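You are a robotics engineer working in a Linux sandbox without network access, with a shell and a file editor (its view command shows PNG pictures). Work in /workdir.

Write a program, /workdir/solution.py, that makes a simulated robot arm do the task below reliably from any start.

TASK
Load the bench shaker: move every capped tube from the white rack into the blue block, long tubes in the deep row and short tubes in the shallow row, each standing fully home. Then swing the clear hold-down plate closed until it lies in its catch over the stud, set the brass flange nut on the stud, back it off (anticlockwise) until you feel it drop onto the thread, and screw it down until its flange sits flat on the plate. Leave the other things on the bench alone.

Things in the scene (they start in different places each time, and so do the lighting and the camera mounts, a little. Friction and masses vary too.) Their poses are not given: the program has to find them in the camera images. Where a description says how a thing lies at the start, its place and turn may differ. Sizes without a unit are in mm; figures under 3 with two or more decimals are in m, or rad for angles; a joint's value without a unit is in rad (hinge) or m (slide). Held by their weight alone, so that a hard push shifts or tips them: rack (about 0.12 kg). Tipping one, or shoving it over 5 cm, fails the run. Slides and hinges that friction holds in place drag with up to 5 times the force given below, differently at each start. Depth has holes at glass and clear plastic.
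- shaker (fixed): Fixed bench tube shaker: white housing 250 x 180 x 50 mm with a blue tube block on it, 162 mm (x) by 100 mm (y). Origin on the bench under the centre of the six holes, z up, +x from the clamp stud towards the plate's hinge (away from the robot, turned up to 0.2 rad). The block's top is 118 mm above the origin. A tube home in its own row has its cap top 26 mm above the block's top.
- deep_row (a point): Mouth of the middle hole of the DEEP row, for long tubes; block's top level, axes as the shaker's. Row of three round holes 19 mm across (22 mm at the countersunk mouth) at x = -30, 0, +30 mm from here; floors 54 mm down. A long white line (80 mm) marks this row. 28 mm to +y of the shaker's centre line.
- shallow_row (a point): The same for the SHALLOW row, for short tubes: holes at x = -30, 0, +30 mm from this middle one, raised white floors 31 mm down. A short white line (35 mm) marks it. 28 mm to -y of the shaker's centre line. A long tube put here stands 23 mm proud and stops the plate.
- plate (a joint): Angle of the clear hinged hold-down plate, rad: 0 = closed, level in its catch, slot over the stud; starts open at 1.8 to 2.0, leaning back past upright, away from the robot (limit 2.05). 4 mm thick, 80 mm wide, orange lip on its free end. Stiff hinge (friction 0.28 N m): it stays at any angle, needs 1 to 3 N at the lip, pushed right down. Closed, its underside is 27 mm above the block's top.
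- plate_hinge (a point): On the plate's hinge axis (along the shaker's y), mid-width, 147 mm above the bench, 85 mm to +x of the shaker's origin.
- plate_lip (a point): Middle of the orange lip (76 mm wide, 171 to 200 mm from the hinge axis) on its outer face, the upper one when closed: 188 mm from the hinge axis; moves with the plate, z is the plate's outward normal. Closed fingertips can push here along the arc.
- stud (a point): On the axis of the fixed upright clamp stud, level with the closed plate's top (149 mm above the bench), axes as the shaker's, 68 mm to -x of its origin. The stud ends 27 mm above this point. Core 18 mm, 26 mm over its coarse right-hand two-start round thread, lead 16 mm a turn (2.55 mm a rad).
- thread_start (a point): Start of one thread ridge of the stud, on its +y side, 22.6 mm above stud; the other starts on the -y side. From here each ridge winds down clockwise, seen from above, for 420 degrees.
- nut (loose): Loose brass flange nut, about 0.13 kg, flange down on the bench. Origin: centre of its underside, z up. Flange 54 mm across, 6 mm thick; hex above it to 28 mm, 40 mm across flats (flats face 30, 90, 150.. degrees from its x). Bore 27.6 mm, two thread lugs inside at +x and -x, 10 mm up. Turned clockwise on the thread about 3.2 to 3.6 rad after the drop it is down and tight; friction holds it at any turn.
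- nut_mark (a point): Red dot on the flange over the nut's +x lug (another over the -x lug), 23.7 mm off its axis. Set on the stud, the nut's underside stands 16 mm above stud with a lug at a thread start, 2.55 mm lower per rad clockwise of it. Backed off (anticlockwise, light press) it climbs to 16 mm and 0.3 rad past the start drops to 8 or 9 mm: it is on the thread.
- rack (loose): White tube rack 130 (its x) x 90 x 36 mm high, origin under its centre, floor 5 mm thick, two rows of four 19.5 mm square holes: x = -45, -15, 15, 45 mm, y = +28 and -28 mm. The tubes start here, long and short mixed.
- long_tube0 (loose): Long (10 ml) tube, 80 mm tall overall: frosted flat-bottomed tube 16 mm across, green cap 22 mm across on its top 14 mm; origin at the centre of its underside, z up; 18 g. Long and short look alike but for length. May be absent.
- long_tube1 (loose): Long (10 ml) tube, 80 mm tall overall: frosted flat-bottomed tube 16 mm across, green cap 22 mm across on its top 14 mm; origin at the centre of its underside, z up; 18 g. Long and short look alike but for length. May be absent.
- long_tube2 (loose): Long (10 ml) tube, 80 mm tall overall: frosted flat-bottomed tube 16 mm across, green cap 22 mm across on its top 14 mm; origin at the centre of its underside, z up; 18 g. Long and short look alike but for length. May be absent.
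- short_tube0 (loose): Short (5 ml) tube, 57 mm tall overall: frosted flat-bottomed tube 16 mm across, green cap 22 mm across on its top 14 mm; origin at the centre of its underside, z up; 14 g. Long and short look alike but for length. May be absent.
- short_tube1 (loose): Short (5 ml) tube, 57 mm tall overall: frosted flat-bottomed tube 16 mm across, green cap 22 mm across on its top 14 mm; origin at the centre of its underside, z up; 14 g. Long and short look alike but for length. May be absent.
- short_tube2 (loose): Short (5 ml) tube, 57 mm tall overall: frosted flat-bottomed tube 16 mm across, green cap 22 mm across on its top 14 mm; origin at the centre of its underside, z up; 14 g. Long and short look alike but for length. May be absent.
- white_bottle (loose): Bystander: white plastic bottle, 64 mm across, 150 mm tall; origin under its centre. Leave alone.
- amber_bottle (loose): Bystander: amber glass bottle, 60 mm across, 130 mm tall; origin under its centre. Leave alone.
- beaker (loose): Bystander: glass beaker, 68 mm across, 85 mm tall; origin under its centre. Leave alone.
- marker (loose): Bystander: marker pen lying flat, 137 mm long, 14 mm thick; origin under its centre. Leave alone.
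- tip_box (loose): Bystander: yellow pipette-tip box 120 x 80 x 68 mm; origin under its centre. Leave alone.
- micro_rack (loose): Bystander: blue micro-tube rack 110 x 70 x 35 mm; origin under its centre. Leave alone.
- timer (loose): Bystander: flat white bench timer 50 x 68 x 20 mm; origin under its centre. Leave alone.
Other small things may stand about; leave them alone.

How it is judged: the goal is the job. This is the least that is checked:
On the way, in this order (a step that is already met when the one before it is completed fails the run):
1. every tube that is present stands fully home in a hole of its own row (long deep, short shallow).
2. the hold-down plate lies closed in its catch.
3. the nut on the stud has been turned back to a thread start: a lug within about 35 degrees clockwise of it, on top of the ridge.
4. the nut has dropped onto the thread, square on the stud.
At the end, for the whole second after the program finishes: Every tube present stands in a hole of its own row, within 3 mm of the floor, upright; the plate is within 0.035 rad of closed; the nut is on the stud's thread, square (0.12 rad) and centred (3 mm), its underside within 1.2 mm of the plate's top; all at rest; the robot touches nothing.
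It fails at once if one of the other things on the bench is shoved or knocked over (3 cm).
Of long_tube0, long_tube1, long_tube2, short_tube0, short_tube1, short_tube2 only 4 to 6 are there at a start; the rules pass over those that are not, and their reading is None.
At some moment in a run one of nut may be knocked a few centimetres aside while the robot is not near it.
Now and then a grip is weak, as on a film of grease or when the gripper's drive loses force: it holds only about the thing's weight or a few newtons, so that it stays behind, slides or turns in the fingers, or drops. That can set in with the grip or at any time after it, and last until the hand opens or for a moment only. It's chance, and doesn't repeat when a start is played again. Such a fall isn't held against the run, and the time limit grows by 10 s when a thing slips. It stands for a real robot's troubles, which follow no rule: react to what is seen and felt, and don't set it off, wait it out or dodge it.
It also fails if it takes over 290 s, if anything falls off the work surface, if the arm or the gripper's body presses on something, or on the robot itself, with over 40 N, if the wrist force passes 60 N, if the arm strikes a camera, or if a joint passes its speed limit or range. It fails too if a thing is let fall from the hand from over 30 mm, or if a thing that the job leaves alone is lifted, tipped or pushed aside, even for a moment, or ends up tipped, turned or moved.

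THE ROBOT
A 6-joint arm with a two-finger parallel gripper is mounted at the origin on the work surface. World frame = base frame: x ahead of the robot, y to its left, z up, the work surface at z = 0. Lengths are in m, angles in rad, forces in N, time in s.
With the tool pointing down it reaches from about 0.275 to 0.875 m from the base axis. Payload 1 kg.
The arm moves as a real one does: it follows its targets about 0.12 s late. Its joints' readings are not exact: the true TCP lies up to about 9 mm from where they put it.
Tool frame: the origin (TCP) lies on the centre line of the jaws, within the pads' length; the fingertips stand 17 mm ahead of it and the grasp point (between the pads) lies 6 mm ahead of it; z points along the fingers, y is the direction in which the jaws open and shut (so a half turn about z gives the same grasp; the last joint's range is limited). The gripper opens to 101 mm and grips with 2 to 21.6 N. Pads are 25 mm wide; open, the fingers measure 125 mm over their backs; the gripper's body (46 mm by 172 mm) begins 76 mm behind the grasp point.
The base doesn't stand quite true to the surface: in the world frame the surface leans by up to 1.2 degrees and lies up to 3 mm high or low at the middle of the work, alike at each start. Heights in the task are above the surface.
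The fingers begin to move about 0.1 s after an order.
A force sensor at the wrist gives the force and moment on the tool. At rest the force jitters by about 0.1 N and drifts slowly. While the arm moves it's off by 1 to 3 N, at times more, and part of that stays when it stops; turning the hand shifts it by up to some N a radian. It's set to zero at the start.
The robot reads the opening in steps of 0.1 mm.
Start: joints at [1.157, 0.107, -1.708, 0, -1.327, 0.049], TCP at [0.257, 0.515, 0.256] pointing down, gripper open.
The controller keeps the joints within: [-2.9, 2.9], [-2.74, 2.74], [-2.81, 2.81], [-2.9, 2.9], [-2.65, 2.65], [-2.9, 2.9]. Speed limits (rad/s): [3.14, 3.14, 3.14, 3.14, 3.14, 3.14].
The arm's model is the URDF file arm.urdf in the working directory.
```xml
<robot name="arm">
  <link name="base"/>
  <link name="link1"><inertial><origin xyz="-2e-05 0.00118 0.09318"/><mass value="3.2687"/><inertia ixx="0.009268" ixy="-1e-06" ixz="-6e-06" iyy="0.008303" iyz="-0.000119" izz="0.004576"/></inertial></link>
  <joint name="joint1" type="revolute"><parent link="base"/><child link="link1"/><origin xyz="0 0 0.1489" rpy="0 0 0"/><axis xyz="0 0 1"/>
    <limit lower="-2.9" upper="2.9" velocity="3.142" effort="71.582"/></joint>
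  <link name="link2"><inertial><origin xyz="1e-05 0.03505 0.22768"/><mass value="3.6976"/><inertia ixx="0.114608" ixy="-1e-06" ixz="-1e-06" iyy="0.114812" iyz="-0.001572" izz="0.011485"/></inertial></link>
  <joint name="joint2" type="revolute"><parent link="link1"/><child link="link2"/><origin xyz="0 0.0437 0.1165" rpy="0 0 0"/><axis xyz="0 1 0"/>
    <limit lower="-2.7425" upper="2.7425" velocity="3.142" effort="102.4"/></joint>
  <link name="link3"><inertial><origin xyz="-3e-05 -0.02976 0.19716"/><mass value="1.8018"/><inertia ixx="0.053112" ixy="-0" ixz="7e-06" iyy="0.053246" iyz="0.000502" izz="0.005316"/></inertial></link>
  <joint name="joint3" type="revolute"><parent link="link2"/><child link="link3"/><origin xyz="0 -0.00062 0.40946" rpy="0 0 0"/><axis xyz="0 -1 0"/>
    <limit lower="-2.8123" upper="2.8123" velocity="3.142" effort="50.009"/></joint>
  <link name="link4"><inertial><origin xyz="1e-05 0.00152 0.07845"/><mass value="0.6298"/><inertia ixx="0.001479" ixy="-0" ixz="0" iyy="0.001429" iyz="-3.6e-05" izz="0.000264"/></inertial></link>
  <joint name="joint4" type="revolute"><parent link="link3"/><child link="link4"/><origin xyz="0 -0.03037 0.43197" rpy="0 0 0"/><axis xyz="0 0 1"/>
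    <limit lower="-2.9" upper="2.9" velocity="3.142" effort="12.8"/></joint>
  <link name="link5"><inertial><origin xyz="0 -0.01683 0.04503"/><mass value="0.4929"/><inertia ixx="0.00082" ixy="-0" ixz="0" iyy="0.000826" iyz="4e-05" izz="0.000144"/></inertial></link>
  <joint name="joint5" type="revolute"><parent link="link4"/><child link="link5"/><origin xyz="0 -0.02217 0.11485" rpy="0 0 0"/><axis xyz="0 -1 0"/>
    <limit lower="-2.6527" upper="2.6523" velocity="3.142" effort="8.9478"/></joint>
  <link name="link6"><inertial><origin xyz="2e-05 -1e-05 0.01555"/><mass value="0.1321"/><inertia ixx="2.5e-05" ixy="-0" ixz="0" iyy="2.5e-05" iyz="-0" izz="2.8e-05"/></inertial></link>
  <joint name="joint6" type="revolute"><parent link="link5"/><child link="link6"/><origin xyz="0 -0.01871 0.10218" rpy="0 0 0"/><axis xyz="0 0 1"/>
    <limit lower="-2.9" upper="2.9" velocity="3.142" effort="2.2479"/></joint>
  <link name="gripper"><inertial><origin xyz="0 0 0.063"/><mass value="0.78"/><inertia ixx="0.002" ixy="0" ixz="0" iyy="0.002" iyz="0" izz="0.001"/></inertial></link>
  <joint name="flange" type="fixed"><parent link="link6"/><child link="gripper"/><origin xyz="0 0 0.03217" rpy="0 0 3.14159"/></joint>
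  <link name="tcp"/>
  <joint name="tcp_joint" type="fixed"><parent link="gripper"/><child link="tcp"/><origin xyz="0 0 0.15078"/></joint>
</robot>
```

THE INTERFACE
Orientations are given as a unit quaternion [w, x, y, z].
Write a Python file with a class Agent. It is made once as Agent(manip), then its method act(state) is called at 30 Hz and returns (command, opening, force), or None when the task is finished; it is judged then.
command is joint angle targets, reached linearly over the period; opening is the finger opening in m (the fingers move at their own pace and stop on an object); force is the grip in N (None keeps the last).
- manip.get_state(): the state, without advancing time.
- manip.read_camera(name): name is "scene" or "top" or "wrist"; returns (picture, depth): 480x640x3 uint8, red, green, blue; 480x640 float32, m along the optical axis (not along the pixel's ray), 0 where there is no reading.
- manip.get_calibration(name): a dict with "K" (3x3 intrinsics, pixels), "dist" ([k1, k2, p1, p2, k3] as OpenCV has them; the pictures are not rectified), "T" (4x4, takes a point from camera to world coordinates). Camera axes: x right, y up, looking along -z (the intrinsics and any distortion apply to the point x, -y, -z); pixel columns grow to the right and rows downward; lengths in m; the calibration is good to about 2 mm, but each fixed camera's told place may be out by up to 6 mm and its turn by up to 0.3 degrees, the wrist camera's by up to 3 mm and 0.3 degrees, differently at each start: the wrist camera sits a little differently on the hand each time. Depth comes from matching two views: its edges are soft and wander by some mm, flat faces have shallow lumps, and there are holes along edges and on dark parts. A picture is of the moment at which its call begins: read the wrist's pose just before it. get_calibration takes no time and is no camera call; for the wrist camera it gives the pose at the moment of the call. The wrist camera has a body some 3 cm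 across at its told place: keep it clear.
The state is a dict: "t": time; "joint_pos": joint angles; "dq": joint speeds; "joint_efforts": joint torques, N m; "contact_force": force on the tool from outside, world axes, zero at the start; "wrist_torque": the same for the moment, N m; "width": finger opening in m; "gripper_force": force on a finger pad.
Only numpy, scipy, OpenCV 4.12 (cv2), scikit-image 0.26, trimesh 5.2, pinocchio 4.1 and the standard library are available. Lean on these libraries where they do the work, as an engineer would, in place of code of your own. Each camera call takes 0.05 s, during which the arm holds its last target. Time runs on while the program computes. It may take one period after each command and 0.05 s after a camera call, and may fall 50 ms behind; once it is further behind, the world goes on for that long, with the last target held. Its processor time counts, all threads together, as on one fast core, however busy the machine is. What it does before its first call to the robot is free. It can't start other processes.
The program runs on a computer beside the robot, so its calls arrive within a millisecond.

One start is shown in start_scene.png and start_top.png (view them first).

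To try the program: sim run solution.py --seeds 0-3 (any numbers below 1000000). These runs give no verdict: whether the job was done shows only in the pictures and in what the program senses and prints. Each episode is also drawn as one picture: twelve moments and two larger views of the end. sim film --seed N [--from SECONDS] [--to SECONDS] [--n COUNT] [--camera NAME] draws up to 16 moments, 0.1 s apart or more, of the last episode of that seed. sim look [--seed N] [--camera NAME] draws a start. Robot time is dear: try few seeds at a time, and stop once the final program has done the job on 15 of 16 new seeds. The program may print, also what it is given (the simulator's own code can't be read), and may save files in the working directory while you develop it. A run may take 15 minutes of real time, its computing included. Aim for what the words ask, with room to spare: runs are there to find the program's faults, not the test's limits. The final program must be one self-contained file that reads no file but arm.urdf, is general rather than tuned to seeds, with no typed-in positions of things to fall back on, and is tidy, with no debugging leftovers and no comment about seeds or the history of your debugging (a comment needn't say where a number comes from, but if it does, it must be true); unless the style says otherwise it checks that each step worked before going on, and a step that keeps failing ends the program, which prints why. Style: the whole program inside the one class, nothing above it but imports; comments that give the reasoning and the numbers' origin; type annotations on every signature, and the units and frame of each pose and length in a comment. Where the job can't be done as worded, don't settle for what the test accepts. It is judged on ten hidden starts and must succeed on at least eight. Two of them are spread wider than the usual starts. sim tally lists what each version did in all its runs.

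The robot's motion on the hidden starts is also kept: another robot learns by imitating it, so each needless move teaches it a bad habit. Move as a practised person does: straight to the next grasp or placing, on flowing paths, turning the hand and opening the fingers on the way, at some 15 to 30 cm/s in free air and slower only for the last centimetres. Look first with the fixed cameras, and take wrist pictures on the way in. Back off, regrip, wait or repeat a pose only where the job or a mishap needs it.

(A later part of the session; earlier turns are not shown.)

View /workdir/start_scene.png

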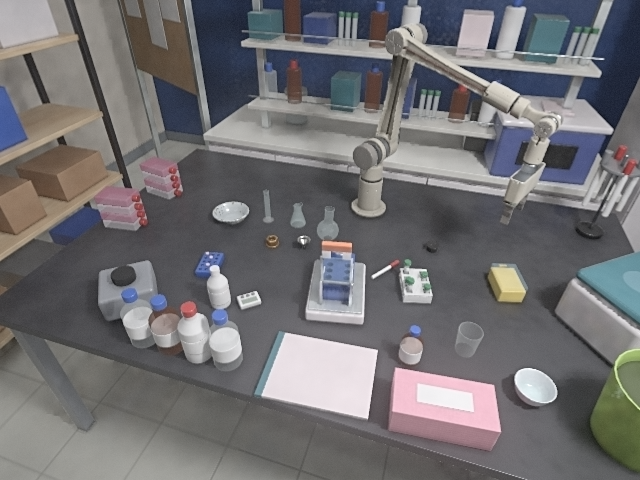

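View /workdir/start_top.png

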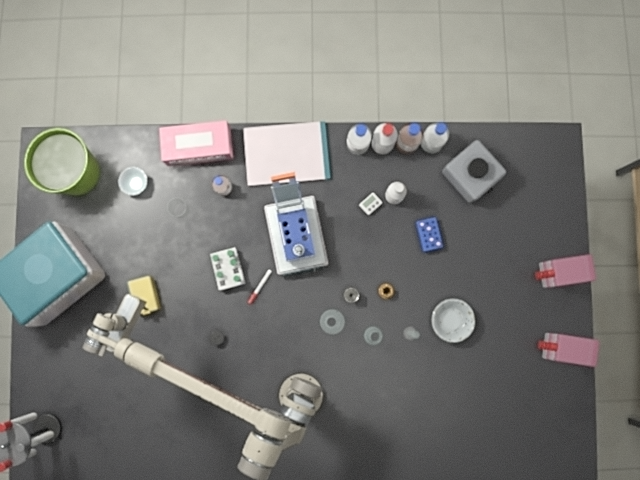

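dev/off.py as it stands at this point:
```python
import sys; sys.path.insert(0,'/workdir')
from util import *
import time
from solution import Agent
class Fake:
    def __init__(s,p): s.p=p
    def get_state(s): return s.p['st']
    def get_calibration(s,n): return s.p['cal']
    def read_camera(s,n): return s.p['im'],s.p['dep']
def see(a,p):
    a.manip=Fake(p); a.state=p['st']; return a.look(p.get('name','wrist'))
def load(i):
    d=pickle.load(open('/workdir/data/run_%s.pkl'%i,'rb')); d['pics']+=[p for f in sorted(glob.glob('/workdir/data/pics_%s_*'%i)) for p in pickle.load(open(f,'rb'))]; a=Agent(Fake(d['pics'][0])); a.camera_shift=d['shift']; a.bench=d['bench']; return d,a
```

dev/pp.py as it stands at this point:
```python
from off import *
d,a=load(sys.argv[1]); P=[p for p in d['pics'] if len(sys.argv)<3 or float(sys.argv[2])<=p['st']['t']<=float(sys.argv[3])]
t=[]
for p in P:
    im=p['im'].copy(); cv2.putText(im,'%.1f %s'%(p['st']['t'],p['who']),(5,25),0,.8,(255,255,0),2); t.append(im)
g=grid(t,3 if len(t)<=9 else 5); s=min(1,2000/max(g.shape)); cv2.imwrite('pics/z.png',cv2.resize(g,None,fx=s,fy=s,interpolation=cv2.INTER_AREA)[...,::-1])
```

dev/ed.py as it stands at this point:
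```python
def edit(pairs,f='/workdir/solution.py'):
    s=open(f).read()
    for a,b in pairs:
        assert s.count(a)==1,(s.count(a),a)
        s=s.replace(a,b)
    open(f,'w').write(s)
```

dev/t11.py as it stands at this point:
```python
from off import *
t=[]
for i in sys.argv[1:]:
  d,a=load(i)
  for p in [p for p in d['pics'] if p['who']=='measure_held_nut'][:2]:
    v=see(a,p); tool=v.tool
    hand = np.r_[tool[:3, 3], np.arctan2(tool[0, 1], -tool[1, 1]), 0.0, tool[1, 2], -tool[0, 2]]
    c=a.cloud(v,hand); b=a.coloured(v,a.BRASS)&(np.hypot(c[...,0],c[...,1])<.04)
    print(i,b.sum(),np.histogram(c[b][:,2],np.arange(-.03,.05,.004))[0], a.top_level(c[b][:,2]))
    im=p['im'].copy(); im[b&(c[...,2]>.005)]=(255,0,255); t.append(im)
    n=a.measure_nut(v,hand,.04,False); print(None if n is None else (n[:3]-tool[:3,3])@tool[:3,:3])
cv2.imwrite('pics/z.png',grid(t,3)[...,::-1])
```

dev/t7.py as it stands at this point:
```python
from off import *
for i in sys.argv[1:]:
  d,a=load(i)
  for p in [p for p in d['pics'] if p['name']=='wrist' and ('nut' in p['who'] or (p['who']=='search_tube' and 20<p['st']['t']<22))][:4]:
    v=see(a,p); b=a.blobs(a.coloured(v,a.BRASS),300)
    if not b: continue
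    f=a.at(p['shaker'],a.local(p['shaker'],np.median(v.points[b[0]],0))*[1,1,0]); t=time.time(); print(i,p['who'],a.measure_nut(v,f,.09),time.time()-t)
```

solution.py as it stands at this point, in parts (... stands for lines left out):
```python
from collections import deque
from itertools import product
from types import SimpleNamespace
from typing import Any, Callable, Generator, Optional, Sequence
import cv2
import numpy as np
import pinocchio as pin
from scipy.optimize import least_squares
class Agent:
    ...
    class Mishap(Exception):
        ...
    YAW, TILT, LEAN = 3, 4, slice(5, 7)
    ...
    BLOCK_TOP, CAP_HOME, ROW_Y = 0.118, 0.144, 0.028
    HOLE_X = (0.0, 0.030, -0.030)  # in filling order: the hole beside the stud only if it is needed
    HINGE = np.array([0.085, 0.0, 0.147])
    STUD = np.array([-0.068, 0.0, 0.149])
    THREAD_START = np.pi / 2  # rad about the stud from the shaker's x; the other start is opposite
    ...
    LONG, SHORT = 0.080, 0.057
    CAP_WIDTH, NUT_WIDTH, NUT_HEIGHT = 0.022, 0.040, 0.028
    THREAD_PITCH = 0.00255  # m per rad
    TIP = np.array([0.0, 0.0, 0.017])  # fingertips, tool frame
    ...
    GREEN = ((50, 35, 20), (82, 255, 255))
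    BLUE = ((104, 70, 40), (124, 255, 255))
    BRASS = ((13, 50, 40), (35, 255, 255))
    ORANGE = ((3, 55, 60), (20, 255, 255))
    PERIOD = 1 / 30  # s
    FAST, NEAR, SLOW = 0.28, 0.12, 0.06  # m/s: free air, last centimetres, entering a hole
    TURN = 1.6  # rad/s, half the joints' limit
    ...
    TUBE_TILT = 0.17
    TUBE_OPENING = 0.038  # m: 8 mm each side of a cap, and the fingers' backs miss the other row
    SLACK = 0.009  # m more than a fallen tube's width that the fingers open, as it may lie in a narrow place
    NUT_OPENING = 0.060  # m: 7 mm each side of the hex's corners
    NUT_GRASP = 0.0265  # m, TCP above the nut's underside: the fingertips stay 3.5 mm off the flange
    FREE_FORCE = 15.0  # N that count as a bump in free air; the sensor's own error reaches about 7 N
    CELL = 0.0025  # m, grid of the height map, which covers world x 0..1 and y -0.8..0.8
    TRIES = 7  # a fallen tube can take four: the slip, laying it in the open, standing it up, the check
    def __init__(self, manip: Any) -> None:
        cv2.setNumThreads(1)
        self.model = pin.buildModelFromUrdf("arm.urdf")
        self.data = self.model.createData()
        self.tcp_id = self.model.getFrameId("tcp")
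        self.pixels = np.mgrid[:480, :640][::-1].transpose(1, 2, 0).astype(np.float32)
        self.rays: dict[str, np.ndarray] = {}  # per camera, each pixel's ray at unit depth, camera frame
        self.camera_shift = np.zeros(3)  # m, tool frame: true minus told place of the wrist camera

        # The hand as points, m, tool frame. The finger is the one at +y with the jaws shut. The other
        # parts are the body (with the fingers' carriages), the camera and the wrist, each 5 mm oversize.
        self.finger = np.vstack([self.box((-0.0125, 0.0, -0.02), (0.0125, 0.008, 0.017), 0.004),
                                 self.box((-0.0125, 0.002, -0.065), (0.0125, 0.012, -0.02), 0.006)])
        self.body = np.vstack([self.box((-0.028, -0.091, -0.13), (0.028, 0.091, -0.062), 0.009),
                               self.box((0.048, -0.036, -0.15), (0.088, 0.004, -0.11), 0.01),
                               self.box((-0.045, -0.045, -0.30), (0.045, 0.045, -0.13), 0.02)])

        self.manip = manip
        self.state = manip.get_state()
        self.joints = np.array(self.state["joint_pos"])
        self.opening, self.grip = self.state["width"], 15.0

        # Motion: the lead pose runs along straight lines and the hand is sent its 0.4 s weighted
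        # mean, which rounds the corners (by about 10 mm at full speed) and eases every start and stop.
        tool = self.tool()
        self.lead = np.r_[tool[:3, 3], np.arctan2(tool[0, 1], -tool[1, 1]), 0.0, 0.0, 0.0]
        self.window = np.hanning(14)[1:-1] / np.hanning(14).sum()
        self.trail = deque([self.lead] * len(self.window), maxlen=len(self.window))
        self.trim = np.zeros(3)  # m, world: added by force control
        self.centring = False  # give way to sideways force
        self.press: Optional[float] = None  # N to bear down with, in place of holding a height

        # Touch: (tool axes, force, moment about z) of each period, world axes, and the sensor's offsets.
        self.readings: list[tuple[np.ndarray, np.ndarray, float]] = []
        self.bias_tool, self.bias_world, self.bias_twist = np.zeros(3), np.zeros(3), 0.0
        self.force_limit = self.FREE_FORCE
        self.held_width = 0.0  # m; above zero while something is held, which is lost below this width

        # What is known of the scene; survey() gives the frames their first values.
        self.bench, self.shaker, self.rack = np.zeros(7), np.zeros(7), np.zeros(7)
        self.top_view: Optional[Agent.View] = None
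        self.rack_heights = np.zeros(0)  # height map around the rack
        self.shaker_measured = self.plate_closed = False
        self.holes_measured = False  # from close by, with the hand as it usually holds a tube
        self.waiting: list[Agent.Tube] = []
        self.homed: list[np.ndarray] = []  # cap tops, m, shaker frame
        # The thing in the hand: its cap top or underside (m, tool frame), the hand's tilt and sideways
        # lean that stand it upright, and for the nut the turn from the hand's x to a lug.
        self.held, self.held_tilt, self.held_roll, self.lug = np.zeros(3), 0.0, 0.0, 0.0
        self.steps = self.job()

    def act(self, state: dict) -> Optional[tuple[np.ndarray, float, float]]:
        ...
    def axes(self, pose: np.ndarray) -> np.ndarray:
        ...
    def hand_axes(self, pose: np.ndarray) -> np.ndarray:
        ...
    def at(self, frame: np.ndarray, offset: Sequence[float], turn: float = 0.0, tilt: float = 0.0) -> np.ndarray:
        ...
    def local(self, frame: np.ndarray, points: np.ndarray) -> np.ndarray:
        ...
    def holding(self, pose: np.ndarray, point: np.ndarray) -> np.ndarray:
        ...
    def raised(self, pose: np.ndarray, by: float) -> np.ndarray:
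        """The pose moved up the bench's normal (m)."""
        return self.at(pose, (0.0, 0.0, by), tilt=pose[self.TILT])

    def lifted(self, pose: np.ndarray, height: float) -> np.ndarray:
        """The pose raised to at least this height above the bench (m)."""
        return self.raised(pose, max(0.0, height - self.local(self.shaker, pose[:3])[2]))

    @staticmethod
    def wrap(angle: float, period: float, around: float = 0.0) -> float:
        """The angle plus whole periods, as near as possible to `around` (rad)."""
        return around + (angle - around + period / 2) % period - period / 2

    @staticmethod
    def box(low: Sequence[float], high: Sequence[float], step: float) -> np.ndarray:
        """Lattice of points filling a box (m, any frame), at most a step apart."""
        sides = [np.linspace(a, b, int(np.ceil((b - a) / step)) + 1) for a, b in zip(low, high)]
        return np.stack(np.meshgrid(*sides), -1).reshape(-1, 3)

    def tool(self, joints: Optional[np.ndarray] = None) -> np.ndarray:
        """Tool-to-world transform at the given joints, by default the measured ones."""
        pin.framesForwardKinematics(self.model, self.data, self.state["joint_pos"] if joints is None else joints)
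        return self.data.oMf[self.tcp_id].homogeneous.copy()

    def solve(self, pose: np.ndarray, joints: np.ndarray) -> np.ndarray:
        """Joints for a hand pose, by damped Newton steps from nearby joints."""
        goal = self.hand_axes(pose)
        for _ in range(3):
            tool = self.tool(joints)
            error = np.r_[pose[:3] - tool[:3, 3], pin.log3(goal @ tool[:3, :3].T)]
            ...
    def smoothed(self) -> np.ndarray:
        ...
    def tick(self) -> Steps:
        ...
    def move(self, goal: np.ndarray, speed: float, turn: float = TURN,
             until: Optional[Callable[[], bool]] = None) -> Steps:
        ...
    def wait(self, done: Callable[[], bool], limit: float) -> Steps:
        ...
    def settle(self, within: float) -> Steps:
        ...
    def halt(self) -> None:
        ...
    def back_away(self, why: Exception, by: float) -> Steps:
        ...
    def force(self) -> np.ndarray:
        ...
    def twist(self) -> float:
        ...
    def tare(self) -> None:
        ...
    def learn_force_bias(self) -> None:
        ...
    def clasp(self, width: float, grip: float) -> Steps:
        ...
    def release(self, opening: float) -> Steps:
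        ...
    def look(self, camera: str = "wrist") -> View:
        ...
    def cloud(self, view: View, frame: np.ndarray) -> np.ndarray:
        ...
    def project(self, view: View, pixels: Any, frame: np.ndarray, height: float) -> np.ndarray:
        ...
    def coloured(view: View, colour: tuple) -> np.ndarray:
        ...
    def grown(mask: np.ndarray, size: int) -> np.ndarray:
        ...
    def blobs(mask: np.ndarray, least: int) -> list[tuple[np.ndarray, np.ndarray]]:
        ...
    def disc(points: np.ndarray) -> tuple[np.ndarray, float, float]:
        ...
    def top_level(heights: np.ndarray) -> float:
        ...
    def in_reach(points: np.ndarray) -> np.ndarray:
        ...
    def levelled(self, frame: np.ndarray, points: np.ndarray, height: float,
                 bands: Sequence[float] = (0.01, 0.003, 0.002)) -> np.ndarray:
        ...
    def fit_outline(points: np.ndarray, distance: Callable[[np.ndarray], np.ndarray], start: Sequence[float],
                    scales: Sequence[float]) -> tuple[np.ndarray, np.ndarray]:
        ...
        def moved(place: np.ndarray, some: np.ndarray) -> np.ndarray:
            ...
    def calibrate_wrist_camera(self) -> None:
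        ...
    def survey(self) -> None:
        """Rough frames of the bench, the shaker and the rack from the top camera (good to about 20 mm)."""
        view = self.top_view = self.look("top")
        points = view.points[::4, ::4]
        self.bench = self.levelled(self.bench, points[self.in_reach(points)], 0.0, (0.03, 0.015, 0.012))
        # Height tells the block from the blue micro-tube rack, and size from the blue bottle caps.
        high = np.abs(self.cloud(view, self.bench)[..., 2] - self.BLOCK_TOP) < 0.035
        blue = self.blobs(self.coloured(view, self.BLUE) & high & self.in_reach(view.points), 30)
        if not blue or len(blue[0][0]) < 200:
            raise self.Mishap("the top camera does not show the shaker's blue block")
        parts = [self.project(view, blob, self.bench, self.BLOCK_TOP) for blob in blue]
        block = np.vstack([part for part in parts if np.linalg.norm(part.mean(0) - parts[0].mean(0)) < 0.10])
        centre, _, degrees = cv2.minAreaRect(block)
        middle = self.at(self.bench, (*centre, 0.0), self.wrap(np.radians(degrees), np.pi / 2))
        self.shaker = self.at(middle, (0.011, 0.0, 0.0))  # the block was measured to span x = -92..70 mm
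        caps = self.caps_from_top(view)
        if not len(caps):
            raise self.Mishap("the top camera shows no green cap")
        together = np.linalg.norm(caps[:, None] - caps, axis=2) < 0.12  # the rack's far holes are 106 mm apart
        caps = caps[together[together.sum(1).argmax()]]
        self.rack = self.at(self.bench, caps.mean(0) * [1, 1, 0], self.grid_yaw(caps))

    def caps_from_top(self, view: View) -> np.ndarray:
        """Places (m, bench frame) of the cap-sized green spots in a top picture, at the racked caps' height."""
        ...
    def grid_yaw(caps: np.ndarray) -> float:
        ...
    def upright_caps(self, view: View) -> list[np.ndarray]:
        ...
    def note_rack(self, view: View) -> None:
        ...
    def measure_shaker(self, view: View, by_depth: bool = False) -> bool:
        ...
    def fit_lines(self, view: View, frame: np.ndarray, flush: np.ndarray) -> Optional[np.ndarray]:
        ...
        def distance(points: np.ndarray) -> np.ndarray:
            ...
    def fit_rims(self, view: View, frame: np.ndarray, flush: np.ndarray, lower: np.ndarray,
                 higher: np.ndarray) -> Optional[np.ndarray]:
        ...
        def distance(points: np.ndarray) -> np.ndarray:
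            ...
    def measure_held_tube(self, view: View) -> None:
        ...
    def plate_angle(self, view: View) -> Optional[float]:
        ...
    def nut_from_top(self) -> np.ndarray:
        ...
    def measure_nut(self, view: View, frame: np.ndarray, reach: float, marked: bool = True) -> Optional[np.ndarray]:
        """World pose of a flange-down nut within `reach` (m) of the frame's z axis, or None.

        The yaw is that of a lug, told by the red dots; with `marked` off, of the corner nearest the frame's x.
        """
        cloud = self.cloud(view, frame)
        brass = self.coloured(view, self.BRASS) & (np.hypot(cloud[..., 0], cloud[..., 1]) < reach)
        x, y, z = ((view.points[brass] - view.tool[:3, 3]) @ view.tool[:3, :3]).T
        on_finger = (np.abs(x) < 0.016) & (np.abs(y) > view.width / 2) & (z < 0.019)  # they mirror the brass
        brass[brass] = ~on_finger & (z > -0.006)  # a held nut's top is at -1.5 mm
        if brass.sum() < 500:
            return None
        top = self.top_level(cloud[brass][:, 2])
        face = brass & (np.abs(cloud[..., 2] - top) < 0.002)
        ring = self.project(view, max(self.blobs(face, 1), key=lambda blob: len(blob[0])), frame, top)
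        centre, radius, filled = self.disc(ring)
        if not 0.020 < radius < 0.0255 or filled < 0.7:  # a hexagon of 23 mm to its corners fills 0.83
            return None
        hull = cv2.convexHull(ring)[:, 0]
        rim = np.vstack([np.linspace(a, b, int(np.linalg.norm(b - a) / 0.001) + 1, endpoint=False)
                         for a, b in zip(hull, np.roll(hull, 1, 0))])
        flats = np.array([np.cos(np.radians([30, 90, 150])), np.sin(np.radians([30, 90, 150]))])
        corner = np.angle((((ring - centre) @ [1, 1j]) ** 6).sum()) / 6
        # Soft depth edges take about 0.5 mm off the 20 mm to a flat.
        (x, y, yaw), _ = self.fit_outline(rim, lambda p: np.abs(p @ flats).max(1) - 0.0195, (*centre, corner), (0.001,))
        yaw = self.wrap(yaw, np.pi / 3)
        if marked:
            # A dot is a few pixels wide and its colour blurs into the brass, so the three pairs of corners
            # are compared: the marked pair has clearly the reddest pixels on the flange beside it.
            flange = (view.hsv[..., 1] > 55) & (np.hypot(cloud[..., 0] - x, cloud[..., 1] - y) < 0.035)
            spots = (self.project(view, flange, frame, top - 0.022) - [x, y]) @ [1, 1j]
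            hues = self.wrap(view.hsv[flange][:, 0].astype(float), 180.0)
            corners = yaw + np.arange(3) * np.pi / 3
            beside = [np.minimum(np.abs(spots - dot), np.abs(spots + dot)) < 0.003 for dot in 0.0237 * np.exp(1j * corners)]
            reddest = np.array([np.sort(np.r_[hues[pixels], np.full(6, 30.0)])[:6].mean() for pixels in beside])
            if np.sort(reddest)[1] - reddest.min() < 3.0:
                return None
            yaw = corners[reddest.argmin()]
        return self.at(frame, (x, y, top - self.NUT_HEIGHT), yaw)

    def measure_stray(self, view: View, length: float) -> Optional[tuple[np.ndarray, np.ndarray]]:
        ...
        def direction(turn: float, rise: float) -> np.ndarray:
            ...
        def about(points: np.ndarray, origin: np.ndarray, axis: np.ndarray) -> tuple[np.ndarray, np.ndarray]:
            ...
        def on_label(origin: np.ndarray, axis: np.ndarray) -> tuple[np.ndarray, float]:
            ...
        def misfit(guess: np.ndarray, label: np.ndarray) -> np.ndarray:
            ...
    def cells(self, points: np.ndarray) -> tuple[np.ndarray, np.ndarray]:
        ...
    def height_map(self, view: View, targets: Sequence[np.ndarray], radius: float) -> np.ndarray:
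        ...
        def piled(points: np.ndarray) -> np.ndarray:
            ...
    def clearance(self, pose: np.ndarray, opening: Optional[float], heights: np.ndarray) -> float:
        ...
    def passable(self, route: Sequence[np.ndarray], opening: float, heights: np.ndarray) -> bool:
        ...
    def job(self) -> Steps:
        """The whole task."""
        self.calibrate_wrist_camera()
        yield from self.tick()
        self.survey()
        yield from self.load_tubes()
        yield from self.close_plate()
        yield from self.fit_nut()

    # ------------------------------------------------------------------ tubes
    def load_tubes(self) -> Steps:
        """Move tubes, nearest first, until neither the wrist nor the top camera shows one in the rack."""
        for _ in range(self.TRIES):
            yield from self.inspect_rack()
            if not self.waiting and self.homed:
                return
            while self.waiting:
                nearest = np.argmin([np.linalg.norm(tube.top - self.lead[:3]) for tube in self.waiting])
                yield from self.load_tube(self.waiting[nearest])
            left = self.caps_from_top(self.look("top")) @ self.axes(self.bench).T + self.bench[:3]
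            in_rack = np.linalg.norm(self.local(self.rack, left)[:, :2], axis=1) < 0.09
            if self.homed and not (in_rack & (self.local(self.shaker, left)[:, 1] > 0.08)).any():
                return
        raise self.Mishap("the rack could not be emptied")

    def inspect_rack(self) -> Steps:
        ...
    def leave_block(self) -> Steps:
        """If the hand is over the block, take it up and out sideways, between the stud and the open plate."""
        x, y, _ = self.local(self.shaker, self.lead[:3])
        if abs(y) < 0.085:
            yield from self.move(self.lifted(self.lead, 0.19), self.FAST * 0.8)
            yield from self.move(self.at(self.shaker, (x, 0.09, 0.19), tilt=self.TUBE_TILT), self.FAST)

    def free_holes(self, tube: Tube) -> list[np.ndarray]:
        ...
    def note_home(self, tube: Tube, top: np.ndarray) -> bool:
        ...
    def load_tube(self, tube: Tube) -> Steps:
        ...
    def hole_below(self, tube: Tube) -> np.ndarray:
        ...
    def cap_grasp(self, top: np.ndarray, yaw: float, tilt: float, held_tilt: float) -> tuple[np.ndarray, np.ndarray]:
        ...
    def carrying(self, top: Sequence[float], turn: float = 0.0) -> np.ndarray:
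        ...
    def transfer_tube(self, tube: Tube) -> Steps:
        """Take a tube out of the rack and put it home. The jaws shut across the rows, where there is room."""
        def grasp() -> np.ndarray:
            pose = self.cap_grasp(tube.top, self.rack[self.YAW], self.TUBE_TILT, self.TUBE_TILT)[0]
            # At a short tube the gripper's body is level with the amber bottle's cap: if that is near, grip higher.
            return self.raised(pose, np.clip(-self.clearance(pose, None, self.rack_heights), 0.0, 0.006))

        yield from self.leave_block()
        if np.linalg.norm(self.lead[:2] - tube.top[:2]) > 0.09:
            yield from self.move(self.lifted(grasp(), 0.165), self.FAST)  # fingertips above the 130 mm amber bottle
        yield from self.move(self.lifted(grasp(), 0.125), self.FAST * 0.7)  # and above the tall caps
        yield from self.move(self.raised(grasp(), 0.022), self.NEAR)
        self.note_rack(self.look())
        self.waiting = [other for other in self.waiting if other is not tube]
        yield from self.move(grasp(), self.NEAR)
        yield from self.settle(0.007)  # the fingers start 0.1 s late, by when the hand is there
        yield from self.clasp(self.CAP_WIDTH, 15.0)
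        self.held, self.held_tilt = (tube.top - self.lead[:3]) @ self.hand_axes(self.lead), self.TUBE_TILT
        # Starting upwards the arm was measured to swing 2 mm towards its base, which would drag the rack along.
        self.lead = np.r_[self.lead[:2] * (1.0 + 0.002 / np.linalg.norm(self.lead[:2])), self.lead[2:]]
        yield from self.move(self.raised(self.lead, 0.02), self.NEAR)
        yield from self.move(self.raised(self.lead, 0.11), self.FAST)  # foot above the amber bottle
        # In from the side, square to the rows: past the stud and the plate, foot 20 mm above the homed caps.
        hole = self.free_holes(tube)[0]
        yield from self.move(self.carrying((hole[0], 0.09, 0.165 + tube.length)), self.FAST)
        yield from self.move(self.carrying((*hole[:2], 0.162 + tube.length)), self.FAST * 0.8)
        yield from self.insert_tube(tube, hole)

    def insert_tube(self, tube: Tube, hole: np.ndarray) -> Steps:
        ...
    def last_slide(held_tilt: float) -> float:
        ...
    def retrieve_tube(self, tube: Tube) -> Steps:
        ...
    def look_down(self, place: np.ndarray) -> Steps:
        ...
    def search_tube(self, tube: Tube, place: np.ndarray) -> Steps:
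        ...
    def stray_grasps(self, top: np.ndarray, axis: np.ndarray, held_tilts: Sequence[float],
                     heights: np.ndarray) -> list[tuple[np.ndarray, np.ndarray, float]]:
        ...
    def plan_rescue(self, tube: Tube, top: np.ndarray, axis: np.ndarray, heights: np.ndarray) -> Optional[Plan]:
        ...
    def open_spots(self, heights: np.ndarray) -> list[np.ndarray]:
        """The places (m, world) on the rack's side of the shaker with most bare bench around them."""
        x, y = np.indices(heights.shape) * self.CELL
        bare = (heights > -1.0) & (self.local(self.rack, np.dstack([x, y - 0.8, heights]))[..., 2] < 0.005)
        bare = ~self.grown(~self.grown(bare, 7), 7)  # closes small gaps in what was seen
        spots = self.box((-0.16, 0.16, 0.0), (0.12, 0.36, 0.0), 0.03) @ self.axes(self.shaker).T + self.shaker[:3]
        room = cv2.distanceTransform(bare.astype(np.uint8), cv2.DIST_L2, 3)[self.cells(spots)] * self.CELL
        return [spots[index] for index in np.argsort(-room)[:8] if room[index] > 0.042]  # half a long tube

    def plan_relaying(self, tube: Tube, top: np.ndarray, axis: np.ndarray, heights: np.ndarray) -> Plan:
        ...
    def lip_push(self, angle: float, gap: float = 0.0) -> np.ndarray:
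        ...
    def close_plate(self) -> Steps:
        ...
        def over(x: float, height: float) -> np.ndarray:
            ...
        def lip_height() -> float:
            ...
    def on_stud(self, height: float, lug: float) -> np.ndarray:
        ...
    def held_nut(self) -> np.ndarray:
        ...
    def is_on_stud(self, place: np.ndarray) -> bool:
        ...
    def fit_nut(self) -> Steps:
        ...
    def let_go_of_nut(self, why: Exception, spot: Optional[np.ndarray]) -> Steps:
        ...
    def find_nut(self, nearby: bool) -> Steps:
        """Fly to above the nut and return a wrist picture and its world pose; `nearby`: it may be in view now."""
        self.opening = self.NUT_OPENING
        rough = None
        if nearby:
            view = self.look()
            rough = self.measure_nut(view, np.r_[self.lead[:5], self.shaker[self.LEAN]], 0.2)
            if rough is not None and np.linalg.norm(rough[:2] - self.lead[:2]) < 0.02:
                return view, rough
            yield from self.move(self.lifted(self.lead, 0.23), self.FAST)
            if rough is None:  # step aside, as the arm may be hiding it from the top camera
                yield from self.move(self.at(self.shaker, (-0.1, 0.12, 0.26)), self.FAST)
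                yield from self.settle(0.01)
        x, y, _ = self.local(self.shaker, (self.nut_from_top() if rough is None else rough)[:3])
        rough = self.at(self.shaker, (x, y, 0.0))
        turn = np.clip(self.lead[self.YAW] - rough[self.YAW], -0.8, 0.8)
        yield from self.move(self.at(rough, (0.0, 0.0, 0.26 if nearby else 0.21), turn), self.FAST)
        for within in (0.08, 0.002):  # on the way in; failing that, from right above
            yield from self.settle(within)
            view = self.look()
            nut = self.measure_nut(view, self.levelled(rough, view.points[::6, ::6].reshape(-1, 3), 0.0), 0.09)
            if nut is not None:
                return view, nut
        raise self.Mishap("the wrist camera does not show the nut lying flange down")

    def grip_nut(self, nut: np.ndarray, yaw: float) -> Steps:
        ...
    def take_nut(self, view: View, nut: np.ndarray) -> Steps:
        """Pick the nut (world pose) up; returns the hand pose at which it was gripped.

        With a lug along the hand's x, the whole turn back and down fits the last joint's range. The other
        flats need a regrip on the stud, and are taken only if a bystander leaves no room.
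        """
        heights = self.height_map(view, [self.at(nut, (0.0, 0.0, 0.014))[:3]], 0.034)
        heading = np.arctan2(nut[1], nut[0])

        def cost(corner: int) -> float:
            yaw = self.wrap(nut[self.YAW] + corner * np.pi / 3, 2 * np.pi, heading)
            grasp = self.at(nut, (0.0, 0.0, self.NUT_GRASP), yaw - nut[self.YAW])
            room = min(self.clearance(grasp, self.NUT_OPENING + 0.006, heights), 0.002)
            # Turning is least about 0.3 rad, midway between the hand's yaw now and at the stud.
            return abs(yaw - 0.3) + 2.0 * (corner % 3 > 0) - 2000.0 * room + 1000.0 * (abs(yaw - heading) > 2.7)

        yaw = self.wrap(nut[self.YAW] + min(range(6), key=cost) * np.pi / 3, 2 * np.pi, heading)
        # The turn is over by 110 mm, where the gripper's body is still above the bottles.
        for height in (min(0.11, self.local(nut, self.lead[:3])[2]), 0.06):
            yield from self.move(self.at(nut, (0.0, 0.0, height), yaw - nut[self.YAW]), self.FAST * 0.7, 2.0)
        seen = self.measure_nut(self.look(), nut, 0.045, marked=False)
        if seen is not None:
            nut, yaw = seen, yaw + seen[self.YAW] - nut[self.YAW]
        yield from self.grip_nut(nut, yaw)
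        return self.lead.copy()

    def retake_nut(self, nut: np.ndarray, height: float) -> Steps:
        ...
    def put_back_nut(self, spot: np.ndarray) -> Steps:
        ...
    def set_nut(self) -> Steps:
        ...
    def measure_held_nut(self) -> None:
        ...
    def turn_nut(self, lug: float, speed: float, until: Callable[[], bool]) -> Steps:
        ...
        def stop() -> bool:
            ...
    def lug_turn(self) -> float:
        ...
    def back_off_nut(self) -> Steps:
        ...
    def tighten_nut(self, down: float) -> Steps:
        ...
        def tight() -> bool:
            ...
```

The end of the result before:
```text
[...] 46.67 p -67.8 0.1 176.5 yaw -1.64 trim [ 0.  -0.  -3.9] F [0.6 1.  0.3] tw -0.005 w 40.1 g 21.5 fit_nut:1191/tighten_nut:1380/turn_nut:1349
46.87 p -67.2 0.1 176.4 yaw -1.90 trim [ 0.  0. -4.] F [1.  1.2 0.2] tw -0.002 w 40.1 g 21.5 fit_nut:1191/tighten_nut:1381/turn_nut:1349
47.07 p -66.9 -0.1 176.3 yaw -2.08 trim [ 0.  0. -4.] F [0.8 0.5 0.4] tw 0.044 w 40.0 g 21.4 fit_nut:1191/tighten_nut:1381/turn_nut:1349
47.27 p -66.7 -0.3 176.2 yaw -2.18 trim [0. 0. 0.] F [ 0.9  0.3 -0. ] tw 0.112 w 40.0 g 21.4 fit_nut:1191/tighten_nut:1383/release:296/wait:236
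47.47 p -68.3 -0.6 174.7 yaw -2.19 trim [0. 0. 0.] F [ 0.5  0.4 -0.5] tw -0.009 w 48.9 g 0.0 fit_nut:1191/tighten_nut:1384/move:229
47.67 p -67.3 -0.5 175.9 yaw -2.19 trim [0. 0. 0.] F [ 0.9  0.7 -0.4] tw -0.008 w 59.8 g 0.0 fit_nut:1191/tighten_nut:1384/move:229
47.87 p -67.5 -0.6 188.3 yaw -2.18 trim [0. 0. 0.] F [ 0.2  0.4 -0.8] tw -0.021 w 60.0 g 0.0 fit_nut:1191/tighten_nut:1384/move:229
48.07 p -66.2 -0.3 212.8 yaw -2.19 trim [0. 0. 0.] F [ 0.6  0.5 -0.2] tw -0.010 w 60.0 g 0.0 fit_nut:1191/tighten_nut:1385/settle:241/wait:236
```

```bash
cd /workdir; cat > dev/t14.py <<'E'
from off import *
for f in sorted(glob.glob('data/run_*.pkl')):
  i=f[9:-4]
  try: d,a=load(i)
  except Exception as e: continue
  if 'who' not in d['pics'][0]: continue
  for p in d['pics']:
    if p['who'] in('take_nut','tighten_nut') and p['name']=='wrist' and p.get('shaker') is not None and 'lead' in p:
      v=see(a,p); f=a.at(p['shaker'],a.local(p['shaker'],p['lead'][:3])*[1,1,0]); n=a.measure_nut(v,f,.09,False)
      print(i,p['who'],round(p['st']['t'],1),'hand z %.3f'%v.tool[2,3],None if n is None else np.round(a.local(f,n[:3])*1e3,1))
E
python3 dev/t14.py; awk 'length>120{n++} END{print n}' solution.py; awk '{if(length>m)m=length} END{print m}' solution.py
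```

```text
145719453 take_nut 36.8 hand z 0.117 [-0.1 -1.4  0.2]
145743011 take_nut 39.5 hand z 0.120 [-0.  -1.6 -0.2]
145743011 take_nut 46.8 hand z 0.117 [ 0.  -1.6 -0.1]
145743011 take_nut 54.9 hand z 0.099 [-0.2 -0.  -0.2]
145743011 take_nut 63.1 hand z 0.099 [-0.   0.1 -0.2]
145743011 take_nut 76.3 hand z 0.118 [-0.  -1.4 -0.2]
145743011 take_nut 84.5 hand z 0.099 [ 0.1  0.  -0.2]
146882188 take_nut 35.8 hand z 0.114 None
146882188 take_nut 43.3 hand z 0.117 [-0.2 -0.7 -0. ]
146882188 take_nut 51.8 hand z 0.096 [ 0.1 -0.1 -0.1]
146882188 take_nut 60.2 hand z 0.096 [-0.1 -0.  -0.1]
146882188 take_nut 68.7 hand z 0.096 [-0.2 -0.2 -0.1]
146882188 take_nut 77.2 hand z 0.096 [-0.2  0.1 -0.1]
146882188 take_nut 85.7 hand z 0.096 [-0.  -0.1 -0.1]
645329274 take_nut 35.8 hand z 0.114 None
645329274 tighten_nut 49.4 hand z 0.225 [  0.2   0.1 149.2]
645392811 take_nut 34.5 hand z 0.117 [-0.3 -1.   0.1]
645392811 tighten_nut 48.2 hand z 0.225 [  0.6  -0.1 148.9]
646346167 take_nut 42.1 hand z 0.118 [-0.1 -1.5  0.5]
646346167 tighten_nut 55.4 hand z 0.226 [  0.7  -0.4 149.1]
736203168 take_nut 91.9 hand z 0.112 [-0.7 -2.   1.1]
736384848 take_nut 68.2 hand z 0.117 [ 0.1 -1.3 -0. ]
11
125
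```

```bash
cd /workdir; python3 dev/pp.py 645329274 33 41
```

View /workdir/pics/z.png

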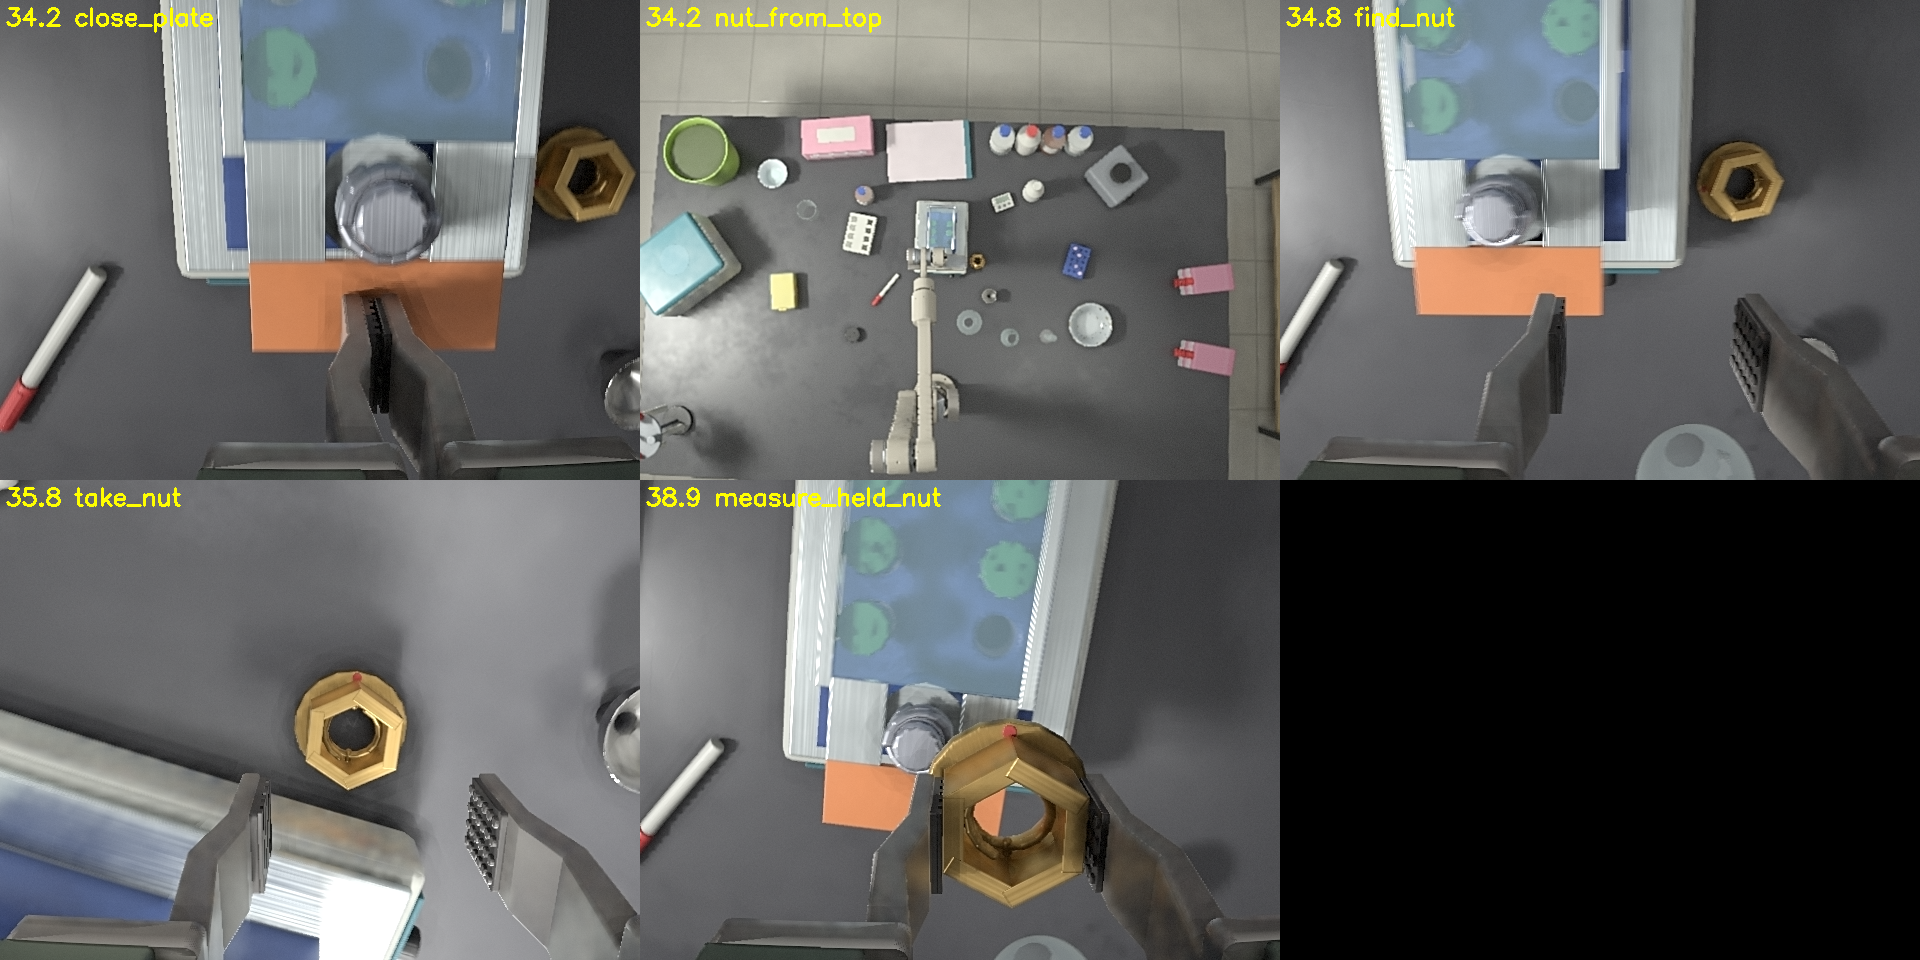

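```bash
cd /workdir/dev; cat > e9.py <<'E'
from ed import edit
edit([
('''        on_finger = (np.abs(x) < 0.016) & (np.abs(y) > view.width / 2) & (z < 0.019)  # they mirror the brass
        brass[brass] = ~on_finger & (z > -0.006)  # a held nut's top is at -1.5 mm
        if brass.sum() < 500:
            return None
        top = self.top_level(cloud[brass][:, 2])
        face = brass & (np.abs(cloud[..., 2] - top) < 0.002)
        ring = self.project(view, max(self.blobs(face, 1), key=lambda blob: len(blob[0])), frame, top)
        centre, radius, filled = self.disc(ring)
        if not 0.020 < radius < 0.0255 or filled < 0.7:  # a hexagon of 23 mm to its corners fills 0.83
            return None
''','''        brass[brass] = (np.abs(x) > 0.016) | (np.abs(y) < view.width / 2) | (z > 0.019)  # not the fingers
        # Shiny things nearby mirror the brass, so the top is the highest level that shows a hexagon.
        for top in self.fullest_levels(cloud[brass][:, 2]):
            faces = self.blobs(brass & (np.abs(cloud[..., 2] - top) < 0.002), 150)
            if faces:
                ring = self.project(view, faces[0], frame, top)
                centre, radius, filled = self.disc(ring)
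                if 0.020 < radius < 0.0255 and filled > 0.7:  # a hexagon of 23 mm to its corners fills 0.83
                    break
        else:
            return None
'''),
('''    @staticmethod
    def in_reach(''','''    @staticmethod
    def fullest_levels(heights: np.ndarray) -> list[float]:
        """Up to four heights (m), highest first, at which most of the pixels' heights gather."""
        levels, heights = [], np.sort(heights)
        while len(levels) < 4 and len(heights) > 200:
            low = heights[(np.searchsorted(heights, heights + 0.003) - np.arange(len(heights))).argmax()]
            levels.append(float(np.median(heights[np.abs(heights - low - 0.0015) < 0.0025])))
            heights = heights[np.abs(heights - levels[-1]) > 0.004]
        return sorted(levels, reverse=True)

    @staticmethod
    def in_reach('''),
('''        seen = self.measure_nut(self.look(), nut, 0.045, marked=False)
        if seen is not None:
            nut, yaw = seen, yaw + seen[self.YAW] - nut[self.YAW]
        yield from self.grip_nut(nut, yaw)
''','''        seen = self.measure_nut(self.look(), nut, 0.045, marked=False)
        if seen is None or np.linalg.norm(seen[:3] - nut[:3]) > 0.01:
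            raise self.Mishap("the nut is no longer where it was seen")
        yield from self.grip_nut(seen, yaw + seen[self.YAW] - nut[self.YAW])
'''),
# the rack's side
('''        self.top_view: Optional[Agent.View] = None
''','''        self.side = 1.0  # sign of the rack's y in the shaker frame
        self.top_view: Optional[Agent.View] = None
'''),
('''self.grid_yaw(caps))

''','''self.grid_yaw(caps))
        self.side = np.sign(self.local(self.shaker, self.rack[:3])[1])

'''),
('''(self.local(self.shaker, left)[:, 1] > 0.08)''','''(self.side * self.local(self.shaker, left)[:, 1] > 0.08)'''),
('''(x, 0.09, 0.19), tilt''','''(x, 0.09 * self.side, 0.19), tilt'''),
('''(hole[0], 0.09, 0.165''','''(hole[0], 0.09 * self.side, 0.165'''),
('''        spots = self.box((-0.16, 0.16, 0.0), (0.12, 0.36, 0.0), 0.03) @ self.axes(self.shaker).T + self.shaker[:3]
''','''        spots = self.box((-0.16, 0.16, 0.0), (0.12, 0.36, 0.0), 0.03) * [1.0, self.side, 1.0]
        spots = spots @ self.axes(self.shaker).T + self.shaker[:3]
'''),
('''(-0.1, 0.12, 0.26)''','''(-0.1, 0.12 * self.side, 0.26)'''),
('''        yield from self.fit_nut()
''','''        yield from self.fit_nut()
        print(f"Done at {self.state['t']:.1f} s: {len(self.homed)} tubes home, plate closed, nut down.")
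'''),
])
E
python3 e9.py; cd ..; python3 dev/t14.py; python3 dev/t11.py 145743011 146882188 645329274 645392811 646346167 | grep -v '^[0-9]'; python3 dev/t7.py 145743011 145719453 146882188 645329274 645392811 646346167 736203168 736384848; awk 'length>120{print NR": "$0}' solution.py
```

```text
145719453 take_nut 36.8 hand z 0.117 [-0.1 -1.4  0.1]
145743011 take_nut 39.5 hand z 0.120 [-0.1 -1.6 -0.3]
145743011 take_nut 46.8 hand z 0.117 [ 0.  -1.6 -0.2]
145743011 take_nut 54.9 hand z 0.099 [-0.2 -0.1 -0.2]
145743011 take_nut 63.1 hand z 0.099 [-0.   0.1 -0.3]
145743011 take_nut 76.3 hand z 0.118 [-0.  -1.4 -0.2]
145743011 take_nut 84.5 hand z 0.099 [ 0.1  0.  -0.3]
146882188 take_nut 35.8 hand z 0.114 [ 0.  -0.8 -0.3]
146882188 take_nut 43.3 hand z 0.117 [-0.2 -0.7 -0.1]
146882188 take_nut 51.8 hand z 0.096 [ 0.1 -0.1 -0.1]
146882188 take_nut 60.2 hand z 0.096 [-0.1 -0.  -0.1]
146882188 take_nut 68.7 hand z 0.096 [-0.2 -0.2 -0.1]
146882188 take_nut 77.2 hand z 0.096 [-0.2  0.1 -0.1]
146882188 take_nut 85.7 hand z 0.096 [-0.  -0.2 -0.1]
645329274 take_nut 35.8 hand z 0.114 [ 0.1 -0.9 -0.2]
645329274 tighten_nut 49.4 hand z 0.225 [  0.2   0.2 149.2]
645392811 take_nut 34.5 hand z 0.117 [-0.3 -1.   0. ]
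645392811 tighten_nut 48.2 hand z 0.225 [  0.6  -0.1 148.8]
646346167 take_nut 42.1 hand z 0.118 [-0.1 -1.5  0.5]
646346167 tighten_nut 55.4 hand z 0.226 [  0.7  -0.4 149.1]
736203168 take_nut 91.9 hand z 0.112 [-0.7 -2.   1.1]
736384848 take_nut 68.2 hand z 0.117 [ 0.1 -1.3 -0. ]
None
[-0.0005 -0.0001  0.0274]
[ 0.0005 -0.0001  0.0273]
[ 0.0006 -0.0001  0.0272]
[ 0.0003 -0.0001  0.028 ]
[-0.0002 -0.      0.0272]
[-0.0011 -0.0001  0.0273]
145743011 find_nut [ 0.5176 -0.2103  0.0025  0.2458  0.      0.0001 -0.0272] 0.04636383056640625
145743011 take_nut [ 0.5175 -0.2118  0.0021  0.2468  0.      0.0001 -0.0272] 0.04152488708496094
145743011 measure_held_nut None 0.02922511100769043
145719453 find_nut [ 0.3811 -0.2829 -0.0005 -0.3901  0.     -0.0015 -0.0255] 0.03759050369262695
145719453 take_nut [ 0.381  -0.2841 -0.0009 -0.3915  0.     -0.0015 -0.0255] 0.038331031799316406
145719453 measure_held_nut None 0.0288848876953125
146882188 find_nut [ 0.4732 -0.1395  0.0015  1.7644  0.     -0.0033 -0.027 ] 0.034631967544555664
146882188 take_nut [ 0.4732 -0.1402  0.0009  1.7726  0.     -0.0033 -0.027 ] 0.04024672508239746
146882188 find_nut [ 0.4125 -0.3855  0.0009  1.2991  0.     -0.0033 -0.027 ] 0.03363180160522461
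645329274 find_nut [ 0.4732 -0.1395  0.0015  1.756   0.     -0.0031 -0.0271] 0.03622698783874512
645329274 take_nut [ 0.4733 -0.1403  0.0009  1.778   0.     -0.0031 -0.0271] 0.03938484191894531
645329274 measure_held_nut [ 0.4785 -0.04    0.1971  0.1146  0.     -0.0031 -0.0271] 0.04686903953552246
645329274 find_nut [ 0.4861 -0.0083  0.1554  0.5263  0.     -0.0031 -0.0271] 0.04147458076477051
645392811 find_nut [ 0.3812 -0.2833 -0.0007 -0.3667  0.     -0.0017 -0.0254] 0.03478574752807617
645392811 take_nut [ 0.3809 -0.2841 -0.0009 -0.3821  0.     -0.0017 -0.0254] 0.03789520263671875
645392811 measure_held_nut [ 0.4641  0.0001  0.1941  0.3516  0.     -0.0017 -0.0254] 0.04647397994995117
645392811 find_nut [ 0.4859  0.0599  0.1542  0.038   0.     -0.0017 -0.0254] 0.042456626892089844
646346167 find_nut [ 0.4457 -0.2688  0.0012  0.0096  0.     -0.002  -0.0314] 0.03718113899230957
646346167 take_nut [ 0.4458 -0.2701  0.0007  0.0009  0.     -0.002  -0.0314] 0.03614401817321777
646346167 measure_held_nut [ 0.4918 -0.0828  0.1953  0.5437  0.     -0.002  -0.0314] 0.04744720458984375
646346167 find_nut [ 0.5134 -0.0219  0.1652  1.0695  0.     -0.002  -0.0314] 0.04134678840637207
736203168 find_nut [ 0.348  -0.3185 -0.0006  1.6998  0.      0.0005 -0.0265] 0.026619434356689453
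736203168 take_nut [ 0.3474 -0.3204 -0.0009  1.6947  0.      0.0005 -0.0265] 0.030777454376220703
736203168 measure_held_nut None 0.020458459854125977
736384848 find_nut [ 0.4832 -0.2232  0.0012  0.2131  0.     -0.0007 -0.0273] 0.031099796295166016
736384848 take_nut [ 0.4831 -0.2243  0.0011  0.1899  0.     -0.0007 -0.0273] 0.033884525299072266
736384848 measure_held_nut None 0.02507925033569336
288:         yield from self.wait(lambda: self.state["width"] < width + 0.002 and self.state["gripper_force"] > grip / 2, 0.7)
309:             self.rays[camera] = np.dstack([flat.reshape(480, 640, 2) * [1, -1], -np.ones((480, 640))]).astype(np.float32)
357:         return np.array([moments["m10"], moments["m01"]]) / area / 1e3, radius / 1e3, area / (np.pi * radius ** 2 + 1e-6)
544:         long, short = [np.ptp(line[:, 0]) if len(line) else 0.0 for line in (good[good[:, 1] > 0], good[good[:, 1] < 0])]
570:         points = points[(np.abs(points[:, 1]) < 0.013) & (np.abs(points[:, 0]) < 0.028) & (np.abs(points[:, 2]) < 0.025)]
582:             forward, sideways, top = np.linalg.lstsq(np.c_[middle[:, :2] - centre, np.ones(len(middle))], middle[:, 2])[0]
644:             beside = [np.minimum(np.abs(spots - dot), np.abs(spots + dot)) < 0.003 for dot in 0.0237 * np.exp(1j * corners)]
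830:         holes = [np.array([x, self.ROW_Y if tube.length == self.LONG else -self.ROW_Y, self.CAP_HOME]) for x in self.HOLE_X]
1079:             turns = sorted(np.arange(-2.8, 2.9, 0.35), key=lambda turn: abs(self.shaker[self.YAW] + turn - grasp[self.YAW]))
1111:                 middle = np.r_[top + axis * tube.length / 2, self.wrap(heading + turn, 2 * np.pi), 0.0, self.rack[self.LEAN]]
1288:         yaw = self.wrap(nut[self.YAW], np.pi / 3, np.clip(self.lead[self.YAW], lowest + np.pi / 6, 0.6 + (height < 0.0105)))
```

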